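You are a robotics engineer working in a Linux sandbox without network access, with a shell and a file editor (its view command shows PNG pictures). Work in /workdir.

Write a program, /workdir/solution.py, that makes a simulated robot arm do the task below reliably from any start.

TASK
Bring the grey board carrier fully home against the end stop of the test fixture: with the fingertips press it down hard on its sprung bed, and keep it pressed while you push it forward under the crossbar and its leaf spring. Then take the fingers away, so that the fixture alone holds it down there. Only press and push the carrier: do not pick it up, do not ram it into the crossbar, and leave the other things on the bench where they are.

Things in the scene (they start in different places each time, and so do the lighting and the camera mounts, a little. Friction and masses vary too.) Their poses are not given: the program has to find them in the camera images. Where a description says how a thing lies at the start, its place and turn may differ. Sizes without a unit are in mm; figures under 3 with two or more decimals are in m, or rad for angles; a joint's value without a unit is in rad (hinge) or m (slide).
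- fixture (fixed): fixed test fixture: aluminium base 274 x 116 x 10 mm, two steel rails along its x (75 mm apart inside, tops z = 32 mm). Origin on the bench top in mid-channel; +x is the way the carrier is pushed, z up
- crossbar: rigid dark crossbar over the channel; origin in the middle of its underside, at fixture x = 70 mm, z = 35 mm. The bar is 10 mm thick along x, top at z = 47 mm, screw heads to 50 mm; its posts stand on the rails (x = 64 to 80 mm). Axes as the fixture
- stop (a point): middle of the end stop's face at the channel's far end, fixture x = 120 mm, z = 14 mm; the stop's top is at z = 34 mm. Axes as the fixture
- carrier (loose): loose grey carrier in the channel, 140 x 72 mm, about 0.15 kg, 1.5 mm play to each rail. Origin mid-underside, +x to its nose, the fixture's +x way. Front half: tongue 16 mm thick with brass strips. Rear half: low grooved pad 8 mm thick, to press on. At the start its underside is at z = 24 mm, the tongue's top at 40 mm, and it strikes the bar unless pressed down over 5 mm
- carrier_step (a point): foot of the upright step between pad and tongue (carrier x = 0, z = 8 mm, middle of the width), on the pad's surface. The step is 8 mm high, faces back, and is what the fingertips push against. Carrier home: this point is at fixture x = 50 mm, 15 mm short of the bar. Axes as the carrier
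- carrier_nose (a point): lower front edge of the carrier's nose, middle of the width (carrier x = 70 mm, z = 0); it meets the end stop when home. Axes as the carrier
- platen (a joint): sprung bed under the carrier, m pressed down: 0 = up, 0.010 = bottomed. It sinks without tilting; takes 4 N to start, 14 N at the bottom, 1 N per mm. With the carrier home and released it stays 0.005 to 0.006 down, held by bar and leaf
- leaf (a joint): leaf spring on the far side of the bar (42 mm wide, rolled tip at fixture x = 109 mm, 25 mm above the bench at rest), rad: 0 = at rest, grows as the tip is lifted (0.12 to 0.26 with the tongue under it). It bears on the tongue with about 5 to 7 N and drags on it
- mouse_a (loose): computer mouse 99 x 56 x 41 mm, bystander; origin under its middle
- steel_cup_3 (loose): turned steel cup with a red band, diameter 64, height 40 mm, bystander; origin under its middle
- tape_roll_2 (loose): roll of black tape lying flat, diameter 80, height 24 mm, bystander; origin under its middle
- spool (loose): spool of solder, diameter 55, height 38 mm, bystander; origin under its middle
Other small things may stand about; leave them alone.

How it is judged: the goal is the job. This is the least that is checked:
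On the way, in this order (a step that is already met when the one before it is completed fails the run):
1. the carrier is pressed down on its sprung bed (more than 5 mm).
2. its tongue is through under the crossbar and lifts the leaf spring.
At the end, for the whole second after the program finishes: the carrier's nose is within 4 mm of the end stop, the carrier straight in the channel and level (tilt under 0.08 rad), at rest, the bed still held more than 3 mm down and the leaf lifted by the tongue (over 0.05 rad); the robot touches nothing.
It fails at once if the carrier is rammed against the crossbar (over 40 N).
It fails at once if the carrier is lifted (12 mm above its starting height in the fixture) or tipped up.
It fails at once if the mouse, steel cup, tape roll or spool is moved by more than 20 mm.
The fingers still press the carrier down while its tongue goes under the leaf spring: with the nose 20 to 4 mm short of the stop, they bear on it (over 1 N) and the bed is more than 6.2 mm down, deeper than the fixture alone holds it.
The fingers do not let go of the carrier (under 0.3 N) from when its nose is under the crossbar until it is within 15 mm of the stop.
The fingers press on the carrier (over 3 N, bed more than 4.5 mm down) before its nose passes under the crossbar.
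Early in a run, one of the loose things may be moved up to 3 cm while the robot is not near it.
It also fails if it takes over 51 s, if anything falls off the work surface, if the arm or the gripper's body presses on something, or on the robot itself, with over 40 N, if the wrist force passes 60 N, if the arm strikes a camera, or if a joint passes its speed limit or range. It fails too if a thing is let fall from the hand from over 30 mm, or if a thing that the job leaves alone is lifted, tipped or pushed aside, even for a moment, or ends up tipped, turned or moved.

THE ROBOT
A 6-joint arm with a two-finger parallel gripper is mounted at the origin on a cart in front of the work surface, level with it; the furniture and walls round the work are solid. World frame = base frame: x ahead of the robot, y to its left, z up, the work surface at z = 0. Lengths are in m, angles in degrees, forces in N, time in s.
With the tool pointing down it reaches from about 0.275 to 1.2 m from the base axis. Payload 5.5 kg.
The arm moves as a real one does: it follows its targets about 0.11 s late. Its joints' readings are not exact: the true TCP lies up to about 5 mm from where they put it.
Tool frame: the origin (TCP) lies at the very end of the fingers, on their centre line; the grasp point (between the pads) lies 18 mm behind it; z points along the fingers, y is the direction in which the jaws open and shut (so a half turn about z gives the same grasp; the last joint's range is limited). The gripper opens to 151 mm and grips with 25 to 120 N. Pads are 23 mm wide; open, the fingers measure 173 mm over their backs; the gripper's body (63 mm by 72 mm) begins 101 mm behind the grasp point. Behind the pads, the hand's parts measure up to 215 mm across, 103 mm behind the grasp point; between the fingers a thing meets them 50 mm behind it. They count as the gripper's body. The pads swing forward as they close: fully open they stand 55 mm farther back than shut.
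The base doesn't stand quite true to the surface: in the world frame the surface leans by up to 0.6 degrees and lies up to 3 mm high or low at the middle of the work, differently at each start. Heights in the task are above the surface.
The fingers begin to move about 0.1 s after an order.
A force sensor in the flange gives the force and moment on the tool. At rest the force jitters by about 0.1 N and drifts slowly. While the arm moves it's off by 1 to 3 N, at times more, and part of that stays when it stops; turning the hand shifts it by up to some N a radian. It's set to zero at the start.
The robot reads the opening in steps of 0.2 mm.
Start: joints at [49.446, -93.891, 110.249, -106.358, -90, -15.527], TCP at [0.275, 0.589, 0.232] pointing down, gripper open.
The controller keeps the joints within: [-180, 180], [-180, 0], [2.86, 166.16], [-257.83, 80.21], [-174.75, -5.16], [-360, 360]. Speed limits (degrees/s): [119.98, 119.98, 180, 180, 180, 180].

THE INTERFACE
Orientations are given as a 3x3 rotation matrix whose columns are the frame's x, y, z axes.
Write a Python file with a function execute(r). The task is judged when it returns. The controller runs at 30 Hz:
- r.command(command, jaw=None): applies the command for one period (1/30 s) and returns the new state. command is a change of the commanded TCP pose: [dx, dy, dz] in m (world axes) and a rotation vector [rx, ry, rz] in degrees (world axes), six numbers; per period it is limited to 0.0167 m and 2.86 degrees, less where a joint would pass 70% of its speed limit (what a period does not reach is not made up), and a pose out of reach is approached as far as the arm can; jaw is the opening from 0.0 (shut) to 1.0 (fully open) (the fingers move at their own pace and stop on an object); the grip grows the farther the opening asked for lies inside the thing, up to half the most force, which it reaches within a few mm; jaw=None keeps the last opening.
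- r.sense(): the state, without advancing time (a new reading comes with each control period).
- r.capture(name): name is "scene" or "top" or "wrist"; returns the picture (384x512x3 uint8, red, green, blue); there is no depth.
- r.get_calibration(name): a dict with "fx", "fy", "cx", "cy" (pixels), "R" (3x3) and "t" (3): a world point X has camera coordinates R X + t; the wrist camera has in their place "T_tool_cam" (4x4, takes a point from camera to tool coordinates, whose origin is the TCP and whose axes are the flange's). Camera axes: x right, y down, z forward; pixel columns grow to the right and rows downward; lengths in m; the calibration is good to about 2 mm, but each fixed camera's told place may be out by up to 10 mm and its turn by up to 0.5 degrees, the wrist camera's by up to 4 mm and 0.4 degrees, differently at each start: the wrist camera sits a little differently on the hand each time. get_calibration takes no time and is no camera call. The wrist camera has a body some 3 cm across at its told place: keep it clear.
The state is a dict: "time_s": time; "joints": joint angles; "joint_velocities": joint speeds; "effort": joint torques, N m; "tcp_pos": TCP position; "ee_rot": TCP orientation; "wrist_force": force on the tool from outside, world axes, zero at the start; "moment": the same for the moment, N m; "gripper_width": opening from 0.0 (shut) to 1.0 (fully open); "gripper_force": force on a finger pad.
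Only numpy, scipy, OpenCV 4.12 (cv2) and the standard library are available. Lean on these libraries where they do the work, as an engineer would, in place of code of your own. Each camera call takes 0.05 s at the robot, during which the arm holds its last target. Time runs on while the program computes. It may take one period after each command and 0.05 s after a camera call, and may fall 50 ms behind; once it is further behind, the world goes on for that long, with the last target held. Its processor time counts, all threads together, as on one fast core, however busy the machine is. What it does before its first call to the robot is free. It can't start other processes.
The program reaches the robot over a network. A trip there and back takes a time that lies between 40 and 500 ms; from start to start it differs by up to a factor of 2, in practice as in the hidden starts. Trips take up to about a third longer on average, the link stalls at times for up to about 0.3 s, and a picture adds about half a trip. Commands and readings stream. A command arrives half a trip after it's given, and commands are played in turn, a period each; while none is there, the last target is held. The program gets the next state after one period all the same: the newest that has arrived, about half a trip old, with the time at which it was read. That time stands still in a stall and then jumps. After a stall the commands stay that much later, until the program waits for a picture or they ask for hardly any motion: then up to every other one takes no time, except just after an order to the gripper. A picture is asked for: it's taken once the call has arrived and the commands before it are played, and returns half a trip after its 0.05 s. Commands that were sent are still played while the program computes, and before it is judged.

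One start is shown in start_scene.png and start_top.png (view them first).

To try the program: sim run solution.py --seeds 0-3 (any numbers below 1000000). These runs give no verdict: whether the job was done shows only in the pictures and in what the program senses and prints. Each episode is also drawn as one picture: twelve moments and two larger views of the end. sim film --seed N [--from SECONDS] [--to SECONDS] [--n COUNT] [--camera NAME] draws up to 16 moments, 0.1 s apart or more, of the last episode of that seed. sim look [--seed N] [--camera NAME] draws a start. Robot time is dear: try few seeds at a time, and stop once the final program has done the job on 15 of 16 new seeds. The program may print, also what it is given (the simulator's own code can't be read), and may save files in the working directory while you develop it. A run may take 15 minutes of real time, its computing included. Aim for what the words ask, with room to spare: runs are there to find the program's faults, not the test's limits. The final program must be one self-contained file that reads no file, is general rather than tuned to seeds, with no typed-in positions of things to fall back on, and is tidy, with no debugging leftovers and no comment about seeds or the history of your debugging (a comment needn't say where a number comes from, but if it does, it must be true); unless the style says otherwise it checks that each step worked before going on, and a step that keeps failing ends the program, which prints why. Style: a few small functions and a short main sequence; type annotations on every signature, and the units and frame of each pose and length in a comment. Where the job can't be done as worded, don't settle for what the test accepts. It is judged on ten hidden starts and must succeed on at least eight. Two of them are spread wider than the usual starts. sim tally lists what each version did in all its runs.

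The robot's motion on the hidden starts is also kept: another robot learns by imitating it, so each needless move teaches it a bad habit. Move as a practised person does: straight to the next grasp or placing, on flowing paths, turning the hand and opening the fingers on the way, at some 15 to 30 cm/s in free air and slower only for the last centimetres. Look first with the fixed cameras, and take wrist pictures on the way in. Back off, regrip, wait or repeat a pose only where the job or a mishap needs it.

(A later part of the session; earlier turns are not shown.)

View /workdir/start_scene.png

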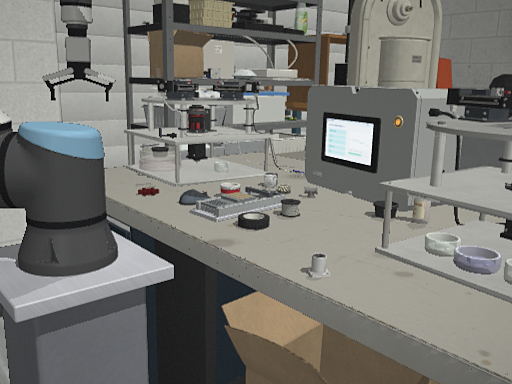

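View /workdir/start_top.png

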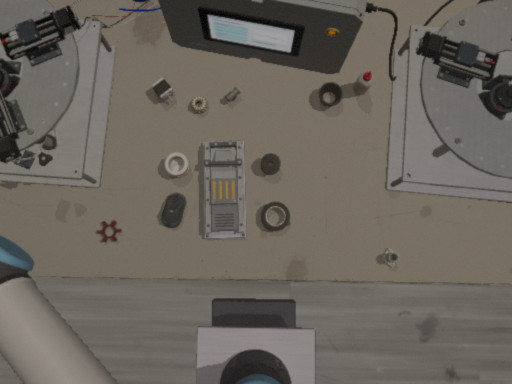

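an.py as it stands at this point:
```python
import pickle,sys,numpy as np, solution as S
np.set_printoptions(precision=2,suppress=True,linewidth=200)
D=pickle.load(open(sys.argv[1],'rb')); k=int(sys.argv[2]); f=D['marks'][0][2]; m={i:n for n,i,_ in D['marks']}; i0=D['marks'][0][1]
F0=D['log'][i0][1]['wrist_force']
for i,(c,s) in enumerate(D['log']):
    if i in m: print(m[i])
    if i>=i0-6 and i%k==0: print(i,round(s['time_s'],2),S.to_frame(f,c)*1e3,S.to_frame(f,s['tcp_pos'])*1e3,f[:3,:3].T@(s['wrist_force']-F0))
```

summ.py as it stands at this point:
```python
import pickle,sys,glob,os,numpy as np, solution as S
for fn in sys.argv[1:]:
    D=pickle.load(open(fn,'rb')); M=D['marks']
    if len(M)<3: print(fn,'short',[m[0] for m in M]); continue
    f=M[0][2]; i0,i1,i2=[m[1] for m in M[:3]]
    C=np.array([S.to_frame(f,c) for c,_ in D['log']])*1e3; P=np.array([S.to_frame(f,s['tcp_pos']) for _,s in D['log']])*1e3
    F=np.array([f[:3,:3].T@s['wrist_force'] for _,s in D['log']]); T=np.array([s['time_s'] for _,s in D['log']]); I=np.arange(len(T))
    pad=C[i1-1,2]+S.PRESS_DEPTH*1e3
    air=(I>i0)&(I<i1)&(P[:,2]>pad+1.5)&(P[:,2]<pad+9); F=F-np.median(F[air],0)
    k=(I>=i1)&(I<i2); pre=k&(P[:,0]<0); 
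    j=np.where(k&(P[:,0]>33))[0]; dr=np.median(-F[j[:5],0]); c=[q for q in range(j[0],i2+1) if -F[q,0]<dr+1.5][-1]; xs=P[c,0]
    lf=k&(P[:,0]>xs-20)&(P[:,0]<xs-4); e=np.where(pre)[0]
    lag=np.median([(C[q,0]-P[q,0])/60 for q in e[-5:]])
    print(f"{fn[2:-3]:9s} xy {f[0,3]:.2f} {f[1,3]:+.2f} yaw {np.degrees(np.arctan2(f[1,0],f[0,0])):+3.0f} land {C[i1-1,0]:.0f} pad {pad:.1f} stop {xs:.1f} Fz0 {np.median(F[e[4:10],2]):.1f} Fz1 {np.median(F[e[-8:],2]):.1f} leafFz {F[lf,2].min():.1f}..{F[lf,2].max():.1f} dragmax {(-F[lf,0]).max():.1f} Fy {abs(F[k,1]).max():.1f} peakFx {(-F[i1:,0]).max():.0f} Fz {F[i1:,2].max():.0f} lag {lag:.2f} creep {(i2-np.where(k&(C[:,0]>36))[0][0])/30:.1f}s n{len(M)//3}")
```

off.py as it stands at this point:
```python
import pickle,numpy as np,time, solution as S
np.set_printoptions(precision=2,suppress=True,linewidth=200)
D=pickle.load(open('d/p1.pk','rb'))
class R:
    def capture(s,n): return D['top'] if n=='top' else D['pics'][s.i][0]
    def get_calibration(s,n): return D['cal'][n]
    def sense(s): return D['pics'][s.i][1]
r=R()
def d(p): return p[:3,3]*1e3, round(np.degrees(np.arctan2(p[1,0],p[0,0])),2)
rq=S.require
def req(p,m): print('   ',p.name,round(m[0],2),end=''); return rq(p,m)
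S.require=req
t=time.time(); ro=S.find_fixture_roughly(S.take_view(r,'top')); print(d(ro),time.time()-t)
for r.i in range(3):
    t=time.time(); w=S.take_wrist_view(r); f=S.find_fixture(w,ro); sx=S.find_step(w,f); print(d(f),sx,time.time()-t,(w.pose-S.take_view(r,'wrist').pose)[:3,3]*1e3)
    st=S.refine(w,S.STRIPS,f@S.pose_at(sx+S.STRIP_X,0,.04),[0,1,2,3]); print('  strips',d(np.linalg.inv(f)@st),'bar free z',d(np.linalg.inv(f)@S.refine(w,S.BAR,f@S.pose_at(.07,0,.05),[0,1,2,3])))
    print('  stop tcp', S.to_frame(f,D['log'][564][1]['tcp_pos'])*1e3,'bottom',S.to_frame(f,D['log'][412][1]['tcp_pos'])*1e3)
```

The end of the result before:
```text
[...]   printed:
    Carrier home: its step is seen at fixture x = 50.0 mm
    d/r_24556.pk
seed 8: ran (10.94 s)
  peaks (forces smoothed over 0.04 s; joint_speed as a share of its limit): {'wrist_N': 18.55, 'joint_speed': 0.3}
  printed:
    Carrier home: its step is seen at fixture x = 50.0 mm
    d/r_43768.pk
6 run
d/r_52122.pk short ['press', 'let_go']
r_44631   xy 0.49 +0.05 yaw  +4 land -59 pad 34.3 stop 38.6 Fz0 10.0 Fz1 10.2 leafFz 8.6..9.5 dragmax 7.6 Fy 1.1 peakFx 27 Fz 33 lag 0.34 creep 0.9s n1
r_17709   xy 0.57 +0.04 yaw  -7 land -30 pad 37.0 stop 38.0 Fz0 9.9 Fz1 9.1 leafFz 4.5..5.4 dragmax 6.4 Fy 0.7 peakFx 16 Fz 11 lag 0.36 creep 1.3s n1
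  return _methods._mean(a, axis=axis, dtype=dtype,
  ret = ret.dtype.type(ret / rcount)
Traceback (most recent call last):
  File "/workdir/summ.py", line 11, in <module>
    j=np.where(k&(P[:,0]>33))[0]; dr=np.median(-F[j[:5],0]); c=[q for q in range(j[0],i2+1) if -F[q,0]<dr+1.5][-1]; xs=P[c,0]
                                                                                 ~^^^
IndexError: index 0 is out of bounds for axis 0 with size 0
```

```bash
cd /workdir; python an.py d/r_52122.pk 1 | tail -n 75; echo; python an.py d/r_49938.pk 2 | head -45;echo; python an.py d/r_44631.pk 2 | sed -n 15,90p; python summ.py d/r_24556.pk d/r_43768.pk
cat > off.py <<'E'
import pickle,sys,numpy as np,time,cv2, solution as S
np.set_printoptions(precision=2,suppress=True,linewidth=200)
class R:
    def capture(s,n): return D['pics'][s.i][1]
    def get_calibration(s,n): return D['cal'][n]
    def sense(s): return D['pics'][s.i][2]
r=R()
def d(p): return p[:3,3]*1e3, float(round(np.degrees(np.arctan2(p[1,0],p[0,0])),2))
rq=S.require
def req(p,m): print(p.name[:4],round(m[0],2),end=' '); return rq(p,m)
S.require=req; ims=[]
for fn in sys.argv[1:]:
    D=pickle.load(open(fn,'rb')); r.i=0; print(fn,end=' ')
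    ro=S.find_fixture_roughly(S.take_view(r,'top')); r.i=1
    w=S.take_wrist_view(r); f=S.find_fixture(w,ro); sx=S.find_step(w,f)
    st=S.refine(w,S.STRIPS,f@S.pose_at(sx+S.STRIP_X,0,.04),[0,1,2,3])
    print('\n   z',round(f[2,3]*1e3,1),'rough',d(np.linalg.inv(f)@ro),'step',round(sx*1e3,1),'corr',r.sense()['ee_rot'].T@(w.pose-S.take_view(r,'wrist').pose)[:3,3]*1e3,'strips',d(np.linalg.inv(f)@st),'barz',d(np.linalg.inv(f)@S.refine(w,S.BAR,f@S.pose_at(.07,0,.05),[0,1,2,3]))[0][2].round(1),'lag',(r.sense()['tcp_pos']-D['log'][D['pics'][1][3]-1][0])*1e3)
    ims.append(D['pics'][1][1][:,130:400,::-1])
ims+=[ims[0]*0]*(-len(ims)%6)
cv2.imwrite('m.png',np.vstack([np.hstack(ims[i:i+6]) for i in range(0,len(ims),6)]))
E
python off.py $(ls -tr d/r_*)
```

View /workdir/m.png

```text
80 3.03 [-55.92   2.93 129.93] [-93.13  47.92 140.82] [-0.66 -1.16 -1.2 ]
81 3.07 [-55.9    2.91 129.93] [-87.77  41.48 139.26] [ 0.11 -1.6  -1.09]
82 3.1 [-55.9    2.91 129.93] [-82.65  35.32 137.77] [-0.64 -1.58 -0.35]
83 3.13 [-55.9    2.91 129.93] [-77.86  29.53 136.36] [-0.43 -0.17  0.82]
84 3.19 [-55.9    2.91 129.93] [-70.5   20.62 134.2 ] [ 1.88 -1.16 -0.05]
85 3.23 [-55.9    2.91 129.93] [-66.99  16.35 133.16] [ 1.48 -0.81 -0.6 ]
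press
86 3.76 [-55.81   2.89 129.38] [-55.9    2.91 129.93] [0. 0. 0.]
87 3.77 [-55.62   2.85 128.29] [-55.9    2.91 129.93] [-0.01 -0.23  0.15]
88 3.78 [-55.34   2.79 126.65] [-55.9    2.9  129.93] [ 0.1  -0.19 -0.09]
89 3.82 [-54.96   2.72 124.46] [-55.9    2.91 129.93] [ 0.17 -0.03 -0.07]
90 3.85 [-54.49   2.62 121.72] [-55.9    2.91 129.93] [ 0.08 -0.14 -0.02]
91 3.92 [-53.93   2.51 118.44] [-55.9    2.91 129.93] [-0.06 -0.13  0.02]
92 3.96 [-53.27   2.38 114.61] [-55.9    2.91 129.93] [ 0.09 -0.22 -0.11]
93 3.97 [-52.52   2.23 110.23] [-55.9    2.91 129.93] [ 0.06 -0.1  -0.02]
94 3.97 [-51.68   2.06 105.3 ] [-55.9    2.91 129.93] [ 0.06 -0.1  -0.02]
95 3.97 [-50.74   1.87  99.83] [-55.9    2.91 129.93] [ 0.06 -0.1  -0.02]
96 3.97 [-49.72   1.66  93.92] [-55.9    2.91 129.93] [ 0.06 -0.1  -0.02]
97 3.97 [-48.71   1.46  88.01] [-55.9    2.91 129.93] [ 0.06 -0.1  -0.02]
98 3.97 [-47.69   1.25  82.1 ] [-55.9    2.91 129.93] [ 0.06 -0.1  -0.02]
99 4.12 [-46.7    1.05  76.29] [-55.82   2.9  129.72] [ 0.01 -0.28 -0.17]
100 4.15 [-45.79   0.87  70.99] [-55.79   2.89 129.5 ] [-0.22 -0.61  0.49]
101 4.18 [-44.97   0.7   66.22] [-55.64   2.89 129.02] [-0.12 -0.95  0.98]
102 4.28 [-44.24   0.55  61.96] [-55.16   2.76 125.71] [ 0.31 -0.63 -1.53]
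103 4.32 [-43.6    0.42  58.21] [-55.16   2.73 125.07] [ 0.18 -0.81 -0.86]
104 4.35 [-43.04   0.31  54.97] [-55.13   2.71 124.67] [-0.37 -0.79  0.13]
105 4.38 [-42.57   0.22  52.23] [-54.85   2.71 123.98] [-0.41 -0.54  1.36]
106 4.42 [-42.18   0.14  49.99] [-54.37   2.68 122.56] [-0.27 -0.5   2.05]
107 4.45 [-41.88   0.08  48.23] [-53.83   2.61 120.23] [-0.28 -1.    1.4 ]
108 4.48 [-41.66   0.03  46.93] [-53.25   2.51 117.09] [-0.46 -0.55  0.55]
109 4.53 [-41.51   0.    46.06] [-52.3    2.3  111.03] [-0.   -0.07  0.46]
110 4.57 [-41.51   0.    45.23] [-51.45   2.14 106.35] [-0.83  0.53  0.61]
111 4.6 [-41.51   0.    44.4 ] [-50.54   1.96 101.14] [-0.17 -0.51  0.1 ]
112 4.61 [-41.51   0.    43.56] [-50.31   1.91  99.78] [ 0.34 -0.32  0.7 ]
113 4.62 [-41.51   0.    42.73] [-49.84   1.81  96.99] [ 0.24 -0.34  0.2 ]
114 4.66 [-41.51   0.    41.9 ] [-48.92   1.61  91.26] [ 0.95  0.24 -0.18]
115 4.69 [-41.51   0.    41.06] [-47.99   1.4   85.46] [ 0.7  -0.88  0.15]
116 4.76 [-41.51   0.    40.23] [-46.29   0.99  74.34] [ 0.82 -1.21  0.02]
117 4.79 [-41.51   0.    39.4 ] [-45.53   0.81  69.34] [ 0.69 -1.65  0.75]
118 4.82 [-41.51   0.    38.56] [-45.01   0.68  65.88] [ 0.52 -0.67  0.45]
119 4.82 [-41.51   0.    37.73] [-45.01   0.68  65.88] [ 0.52 -0.67  0.45]
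120 4.85 [-41.51   0.    36.9 ] [-44.31   0.53  61.75] [ 0.54 -0.03  0.4 ]
121 4.88 [-41.51   0.    36.06] [-43.7    0.41  58.11] [ 0.17 -0.25 -0.33]
122 4.92 [-41.51   0.    35.23] [-43.23   0.29  54.93] [ 0.09  0.1  -0.42]
123 4.99 [-41.5   0.   34.4] [-42.4    0.1   49.61] [ 0.15 -0.59 -0.94]
124 5.03 [-41.5    0.    33.56] [-42.13   0.04  48.01] [-0.07 -0.17 -0.62]
125 5.05 [-41.5    0.    32.73] [-41.97   0.02  47.07] [ 0.08 -0.11 -0.64]
126 5.08 [-41.5   0.   31.9] [-41.81  -0.    46.01] [-0.13  0.29 -0.25]
127 5.12 [-41.5    0.    31.06] [-41.69  -0.01  45.11] [ 0.05 -0.65 -0.36]
128 5.16 [-41.5    0.    30.23] [-41.59  -0.01  44.04] [-0.02 -0.3  -0.17]
129 5.19 [-41.5   0.   29.4] [-41.56  -0.    43.19] [-0.   -0.55  0.06]
130 5.22 [-41.5    0.    28.56] [-41.54  -0.    42.35] [ 0.45 -0.4  -0.01]
131 5.26 [-41.5    0.    27.73] [-41.53  -0.    41.52] [ 0.4  -0.86  0.36]
132 5.29 [-41.5   0.   26.9] [-41.5   -0.01  40.7 ] [-0.26 -0.6   2.63]
133 5.33 [-41.5    0.    27.73] [-41.48  -0.    39.9 ] [-1.12 -0.81  2.42]
134 5.36 [-41.5    0.    28.56] [-41.48  -0.01  39.07] [-1.97 -0.69  3.07]
135 5.39 [-41.5   0.   29.4] [-41.47  -0.01  38.26] [-2.4  -1.14  4.13]
136 5.42 [-41.5    0.    30.23] [-41.46  -0.02  37.44] [-2.34 -0.99  4.71]
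137 5.46 [-41.5    0.    31.06] [-41.43  -0.01  36.64] [-2.26 -1.21  5.56]
let_go
138 5.49 [-41.64   0.    32.45] [-41.39  -0.01  35.85] [-2.2  -0.94  6.25]
139 5.53 [-41.83   0.    34.38] [-41.36  -0.    35.05] [-2.74 -1.22  6.75]
140 5.57 [-42.03   0.    36.37] [-41.31  -0.    34.05] [-3.04 -0.75  8.23]
141 5.6 [-42.23   0.    38.36] [-41.28   0.    33.24] [-3.37 -0.71  8.89]
142 5.63 [-42.43   0.    40.35] [-41.24   0.    32.44] [-3.45 -0.86  9.68]
143 5.66 [-42.6   0.   42.9] [-41.22   0.01  31.84] [-4.12 -0.76 10.1 ]

70 2.8 [-49.32   2.29 133.1 ] [-63.45  25.98 139.27] [ 1.05 -0.47 -0.27]
72 2.86 [-49.32   2.29 133.1 ] [-58.24  17.23 136.97] [-0.07 -1.07 -0.6 ]
74 2.92 [-49.32   2.29 133.1 ] [-54.38  10.71 135.25] [ 1.4  -1.34 -0.63]
press
76 3.31 [-49.52   2.24 131.44] [-49.32   2.28 133.09] [-0.07 -0.03 -0.08]
78 3.38 [-49.98   2.14 127.58] [-49.32   2.28 133.09] [ 0.02 -0.07 -0.04]
80 3.46 [-50.71   1.98 121.52] [-49.32   2.28 133.1 ] [-0.14 -0.11 -0.06]
82 3.52 [-51.7    1.76 113.25] [-49.29   2.28 132.76] [0.   0.17 0.28]
84 3.58 [-52.95   1.49 102.77] [-49.36   2.26 131.33] [ 0.14 -0.24  0.78]
86 3.66 [-54.38   1.18  90.86] [-49.77   2.16 127.17] [0.03 0.18 0.43]
88 3.68 [-55.81   0.86  78.95] [-49.99   2.11 125.2 ] [0.45 0.45 1.03]
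90 3.77 [-57.07   0.59  68.36] [-51.15   1.85 115.23] [1.12 0.02 0.85]
92 3.83 [-58.09   0.36  59.85] [-52.11   1.64 106.84] [ 1.35 -0.69 -1.31]
94 3.88 [-58.86   0.19  53.39] [-53.39   1.4  100.7 ] [-0.29 -0.19 -2.92]
96 3.99 [-59.4    0.08  48.94] [-54.24   1.17  88.75] [0.67 0.15 1.51]
98 4.03 [-59.7    0.01  46.38] [-55.05   1.    82.12] [ 1.44 -0.47  0.91]
100 4.12 [-59.71   0.01  44.72] [-56.94   0.61  69.12] [-0.39  0.36 -0.48]
102 4.19 [-59.71   0.01  43.05] [-58.26   0.34  59.64] [-0.05 -0.18 -0.33]
104 4.24 [-59.72   0.01  41.38] [-58.89   0.2   54.74] [ 1.1   0.27 -0.48]
106 4.32 [-59.72   0.01  39.72] [-59.54   0.06  49.52] [-0.07 -0.32 -0.43]
108 4.39 [-59.72   0.01  38.05] [-59.84  -0.01  46.41] [ 0.29 -0.11  0.35]
110 4.47 [-59.73   0.01  36.38] [-59.79  -0.01  44.33] [-0.19  0.58  0.36]
112 4.51 [-59.73   0.    34.72] [-59.76  -0.    43.28] [-0.18  0.14  0.2 ]
114 4.58 [-59.73   0.    33.05] [-59.73   0.    41.42] [ 0.48 -0.22  0.35]
116 4.65 [-59.74   0.    31.38] [-59.7    0.02  39.8 ] [-0.98  0.25  2.76]
118 4.72 [-59.75   0.    31.31] [-59.66   0.04  37.98] [-1.7  -0.17  4.75]
120 4.79 [-59.75  -0.    31.78] [-59.61   0.05  36.37] [-2.51 -0.42  6.03]
let_go
122 4.84 [-59.94   0.    33.64] [-59.56   0.06  35.17] [-3.31  0.14  7.53]
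124 4.92 [-60.31  -0.    37.39] [-59.49   0.08  33.17] [-3.87  0.07  9.09]
126 4.99 [-60.71  -0.    41.37] [-59.45   0.09  31.92] [-3.16  0.08  9.65]
128 5.06 [-61.1   -0.    47.03] [-59.45   0.09  31.89] [-3.61  0.26 10.67]
130 5.12 [-61.64  -0.    54.9 ] [-59.53   0.09  32.63] [-1.87  0.36  9.01]
132 5.19 [-62.34  -0.    64.98] [-59.62   0.09  34.9 ] [0.89 0.25 6.54]
134 5.26 [-63.09  -0.    75.86] [-59.75   0.09  38.4 ] [2.69 0.1  3.19]
136 5.33 [-63.69  -0.    84.63] [-60.49   0.02  42.51] [ 0.71  0.2  -1.34]
138 5.39 [-64.15   0.    91.34] [-61.33  -0.03  48.25] [ 0.48  0.58 -2.4 ]
140 5.46 [-64.48   0.    96.03] [-61.97  -0.04  56.28] [ 0.3   0.6  -2.33]
142 5.53 [-64.67   0.    98.8 ] [-62.56  -0.03  66.23] [ 0.6   0.09 -0.69]
144 5.59 [-64.74   0.    99.88] [-63.     0.01  76.28] [ 1.13  0.41 -0.23]
146 5.65 [-64.75   0.   100.  ] [-63.38   0.04  83.86] [-0.55 -0.28 -0.11]
148 5.71 [-64.75   0.   100.  ] [-63.75   0.05  89.93] [ 0.37 -0.2   1.23]
press
150 6.09 [-64.71   0.    99.45] [-64.72   0.   100.02] [ 0.35  0.2  -0.53]
152 6.17 [-64.49   0.    96.68] [-64.74  -0.   100.  ] [ 0.37  0.14 -0.28]

106 4.22 [-57.99  -0.28  49.9 ] [-51.57  -3.75  96.87] [ 1.95 -0.69  0.65]
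108 4.29 [-58.39  -0.06  46.88] [-53.39  -2.78  83.83] [ 1.29 -0.52  0.45]
110 4.34 [-58.5  -0.   45.2] [-54.6   -2.13  75.47] [ 0.2  -1.32 -0.95]
112 4.41 [-58.5   -0.    43.53] [-56.03  -1.38  65.7 ] [ 0.62 -0.07 -0.71]
114 4.48 [-58.5   -0.    41.86] [-57.24  -0.73  57.08] [ 0.27  0.1  -0.26]
116 4.54 [-58.5  -0.   40.2] [-57.84  -0.39  52.2 ] [-0.06  0.12 -0.62]
118 4.61 [-58.5   -0.    38.53] [-58.42  -0.09  48.31] [ 0.42 -0.17 -0.29]
120 4.67 [-58.5   -0.    36.86] [-58.6    0.02  46.21] [ 0.38 -0.22 -0.08]
122 4.75 [-58.5  -0.   35.2] [-58.56   0.02  43.98] [ 0.48 -0.39  0.14]
124 4.78 [-58.5   -0.    33.53] [-58.54   0.01  43.35] [-0.03 -0.36 -0.07]
126 4.83 [-58.5   -0.    31.86] [-58.52   0.01  41.9 ] [ 0.2   0.25 -0.03]
128 4.93 [-58.5  -0.   30.2] [-58.5   -0.    39.42] [ 0.35 -0.43 -0.21]
130 5.0 [-58.5   -0.    28.53] [-58.5    0.    37.75] [ 0.13 -0.53 -0.27]
132 5.09 [-58.5   -0.    26.86] [-58.5    0.    35.46] [ 0.55 -0.8   0.35]
134 5.16 [-58.5   -0.    25.82] [-58.47  -0.02  33.82] [-0.34 -0.48  2.08]
136 5.22 [-58.5   -0.    25.46] [-58.44  -0.03  32.19] [-1.22 -0.4   3.48]
138 5.25 [-58.5    0.    25.28] [-58.43  -0.03  31.58] [-1.35 -0.11  4.18]
140 5.31 [-58.5    0.    25.28] [-58.39  -0.04  30.18] [-1.33  0.07  5.25]
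142 5.41 [-58.5    0.    25.28] [-58.29  -0.08  27.97] [-2.15  0.25  7.63]
144 5.47 [-58.5    0.    25.28] [-58.23  -0.1   26.76] [-2.58  0.53  8.63]
push
146 5.55 [-56.74  -0.    25.28] [-58.22  -0.11  25.94] [-2.52  0.4   9.24]
148 5.62 [-53.03  -0.    25.28] [-58.21  -0.11  25.7 ] [-2.84  0.65  9.55]
150 5.68 [-49.03   0.    25.28] [-58.17  -0.12  25.64] [-2.72  0.58  9.83]
152 5.76 [-45.03   0.    25.28] [-58.12  -0.13  25.64] [-2.78  0.53  9.99]
154 5.83 [-41.03   0.    25.28] [-57.28  -0.15  25.57] [-3.64 -0.56  9.59]
156 5.89 [-37.03   0.    25.28] [-55.16  -0.17  25.62] [-4.07  0.3   9.72]
158 5.96 [-33.03   0.    25.28] [-51.97  -0.21  25.69] [-3.04 -0.62  9.76]
160 6.01 [-29.03   0.    25.28] [-49.46  -0.21  25.69] [-4.05 -0.3   9.24]
162 6.08 [-25.03   0.    25.28] [-45.71  -0.22  25.7 ] [-3.24 -0.72  9.81]
164 6.16 [-21.03   0.    25.28] [-40.76  -0.22  25.71] [-3.36 -1.05  9.84]
166 6.21 [-17.03   0.    25.28] [-37.76  -0.22  25.71] [-3.59 -1.09 10.04]
168 6.26 [-13.03   0.    25.28] [-34.76  -0.22  25.71] [-3.29  0.36  9.93]
170 6.33 [-9.03  0.   25.28] [-30.77  -0.22  25.71] [-3.69 -0.22  9.77]
172 6.41 [-5.03  0.   25.28] [-25.76  -0.22  25.71] [-2.63  0.07  9.67]
174 6.47 [-1.03  0.   25.28] [-22.26  -0.22  25.71] [-3.14 -0.63  9.73]
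176 6.53 [ 2.97  0.   25.28] [-18.26  -0.21  25.71] [-3.93 -0.22 10.16]
178 6.62 [ 6.97  0.   25.28] [-13.25  -0.22  25.72] [-3.   -0.11 10.48]
180 6.68 [10.97  0.   25.28] [-9.25 -0.21 25.72] [-3.69  0.11  9.99]
182 6.74 [14.97  0.   25.28] [-5.75 -0.21 25.72] [-3.13 -0.24 10.07]
184 6.82 [18.97  0.   25.28] [-1.25 -0.21 25.72] [-3.47 -0.69 10.07]
186 6.88 [22.97  0.   25.28] [ 2.25 -0.21 25.72] [-3.55 -0.45  9.85]
188 6.95 [26.97  0.   25.28] [ 6.76 -0.2  25.73] [-3.53 -0.23  9.74]
190 7.0 [30.97 -0.   25.28] [ 9.76 -0.21 25.73] [-3.06 -0.64 10.29]
192 7.07 [32.64  0.   25.28] [13.56 -0.17 25.61] [-4.42 -0.85  9.29]
194 7.1 [34.31  0.   25.28] [15.5  -0.15 25.57] [-4.16 -0.37  8.79]
196 7.22 [35.97  0.   25.28] [22.56 -0.06 25.3 ] [-6.57 -0.35  9.16]
198 7.28 [37.29 -0.   25.28] [25.59 -0.07 25.33] [-7.35 -0.42  9.2 ]
200 7.32 [37.53 -0.   25.28] [28.02 -0.08 25.35] [-6.52 -0.45  8.8 ]
202 7.38 [37.6  -0.   25.28] [30.69 -0.1  25.44] [-5.24 -0.52  8.46]
204 7.46 [37.67 -0.   25.28] [33.29 -0.11 25.44] [-6.01 -0.39  9.31]
206 7.56 [37.73  0.   25.28] [35.46 -0.12 25.46] [-5.4  -0.71  9.06]
208 7.62 [37.8  -0.   25.28] [36.44 -0.11 25.46] [-5.44 -0.47  9.47]
210 7.7 [38.59  0.   25.28] [37.26 -0.11 25.47] [-5.45 -0.54  9.5 ]
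212 7.77 [39.22 -0.   25.28] [37.54 -0.11 25.47] [-5.59 -0.46  9.6 ]
214 7.83 [39.41  0.   25.28] [37.66 -0.11 25.48] [-5.78 -0.48  9.74]
216 7.88 [39.49  0.   25.28] [37.71 -0.11 25.47] [-5.64 -0.52  9.84]
218 7.93 [39.56 -0.   25.28] [37.77 -0.11 25.47] [-5.79 -0.58  9.84]
220 8.02 [39.77 -0.   25.28] [38.25 -0.1  25.48] [-6.1  -0.5  10.09]
222 8.09 [40.36  0.   25.28] [38.91 -0.1  25.48] [-7.86 -0.42 11.29]
224 8.16 [40.77  0.   25.28] [39.   -0.12 25.41] [-13.12  -0.35  17.72]
let_go
226 8.22 [39.3  -0.   26.11] [39.03 -0.12 25.4 ] [-14.43  -0.3   19.27]
228 8.28 [38.8  -0.   29.63] [39.05 -0.11 25.4 ] [-15.38  -0.31  20.06]
230 8.33 [38.24 -0.   33.59] [39.12 -0.11 25.38] [-17.66  -0.35  22.9 ]
232 8.42 [37.88 -0.   39.24] [39.31 -0.1  25.31] [-25.84  -0.09  31.64]
234 8.49 [37.37 -0.   47.11] [39.22 -0.11 25.4 ] [-17.13  -0.35  18.24]
236 8.57 [36.73 -0.   57.2 ] [38.97  0.04 26.71] [-1.23 -0.52  1.33]
238 8.62 [35.98 -0.   68.95] [38.75  0.03 28.89] [ 0.2  -0.29 -0.44]
240 8.68 [35.33 -0.   79.1 ] [38.35  0.03 32.15] [ 0.38 -0.34 -0.47]
242 8.73 [34.82 -0.   87.17] [37.9   0.05 36.44] [ 0.33 -0.02 -1.67]
244 8.82 [34.43 -0.   93.18] [37.25  0.05 45.2 ] [ 0.37 -0.43 -1.63]
246 8.89 [34.18 -0.   97.19] [36.58  0.05 55.95] [ 0.77 -0.68 -1.26]
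248 8.95 [34.04 -0.   99.34] [36.12  0.01 65.54] [ 0.76 -0.58  0.11]
250 9.0 [ 34.  -0. 100.] [35.81 -0.04 73.48] [ 1.11 -1.12  0.2 ]
252 9.07 [ 34.  -0. 100.] [35.37 -0.07 82.62] [0.96 0.19 0.49]
r_24556   xy 0.46 -0.01 yaw -14 land -52 pad 37.5 stop 38.9 Fz0 10.5 Fz1 10.0 leafFz 5.4..6.0 dragmax 7.7 Fy 1.2 peakFx 15 Fz 11 lag 0.47 creep 1.5s n1
r_43768   xy 0.50 +0.01 yaw +15 land -34 pad 37.8 stop 39.1 Fz0 10.1 Fz1 9.6 leafFz 4.2..5.8 dragmax 6.8 Fy 1.5 peakFx 16 Fz 10 lag 0.36 creep 1.3s n1
d/r_52122.pk bras 0.93 cros 0.77 fing 0.88 bras 0.97 cros 0.75 
   z -4.9 rough (array([-10.91,   2.35,   4.93]), -0.71) step -26.0 corr [-3.5 -2.   0. ] strips (array([12.3 ,  0.18, 38.78]), -0.21) barz 49.0 lag [ 0.   -0.01 -0.  ]
d/r_44631.pk bras 0.94 cros 0.79 fing 0.93 bras 0.96 cros 0.81 
   z -5.0 rough (array([-2.61, -5.26,  4.97]), 0.94) step -43.0 corr [-1.53 -1.42 -0.  ] strips (array([-4.78, -0.31, 37.62]), -0.0) barz 49.2 lag [-0.01 -0.01 -0.01]
d/r_17709.pk bras 0.96 cros 0.65 fing 0.97 bras 0.97 cros 0.76 
   z -1.4 rough (array([-3.9 ,  1.24,  1.38]), 0.55) step -14.5 corr [-0.61 -2.58  0.  ] strips (array([23.94, -0.02, 39.96]), -0.11) barz 49.1 lag [-0.01 -0.01 -0.01]
d/r_49938.pk bras 0.88 cros 0.83 fing 0.94 bras 0.95 cros 0.8 
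   z -8.1 rough (array([-4.32,  2.5 ,  8.1 ]), 0.27) step -44.2 corr [-5.02 -2.44 -0.  ] strips (array([-6.08, -0.47, 40.06]), 0.07) barz 50.0 lag [-0.   -0.01 -0.01]
d/r_24556.pk bras 0.9 cros 0.72 fing 0.93 bras 0.96 cros 0.75 
   z -3.7 rough (array([-0.67,  4.68,  3.73]), 1.02) step -36.2 corr [-1.19 -0.27 -0.  ] strips (array([ 1.97, -0.  , 39.76]), -0.14) barz 48.6 lag [-0.   -0.01 -0.  ]
d/r_43768.pk bras 0.91 cros 0.81 fing 0.94 bras 0.97 cros 0.83 
   z -4.9 rough (array([-2.35,  0.95,  4.9 ]), 0.09) step -18.7 corr [-0.45 -0.48 -0.  ] strips (array([19.7 , -0.01, 38.93]), -0.09) barz 49.2 lag [-0.01 -0.01 -0.01]
```

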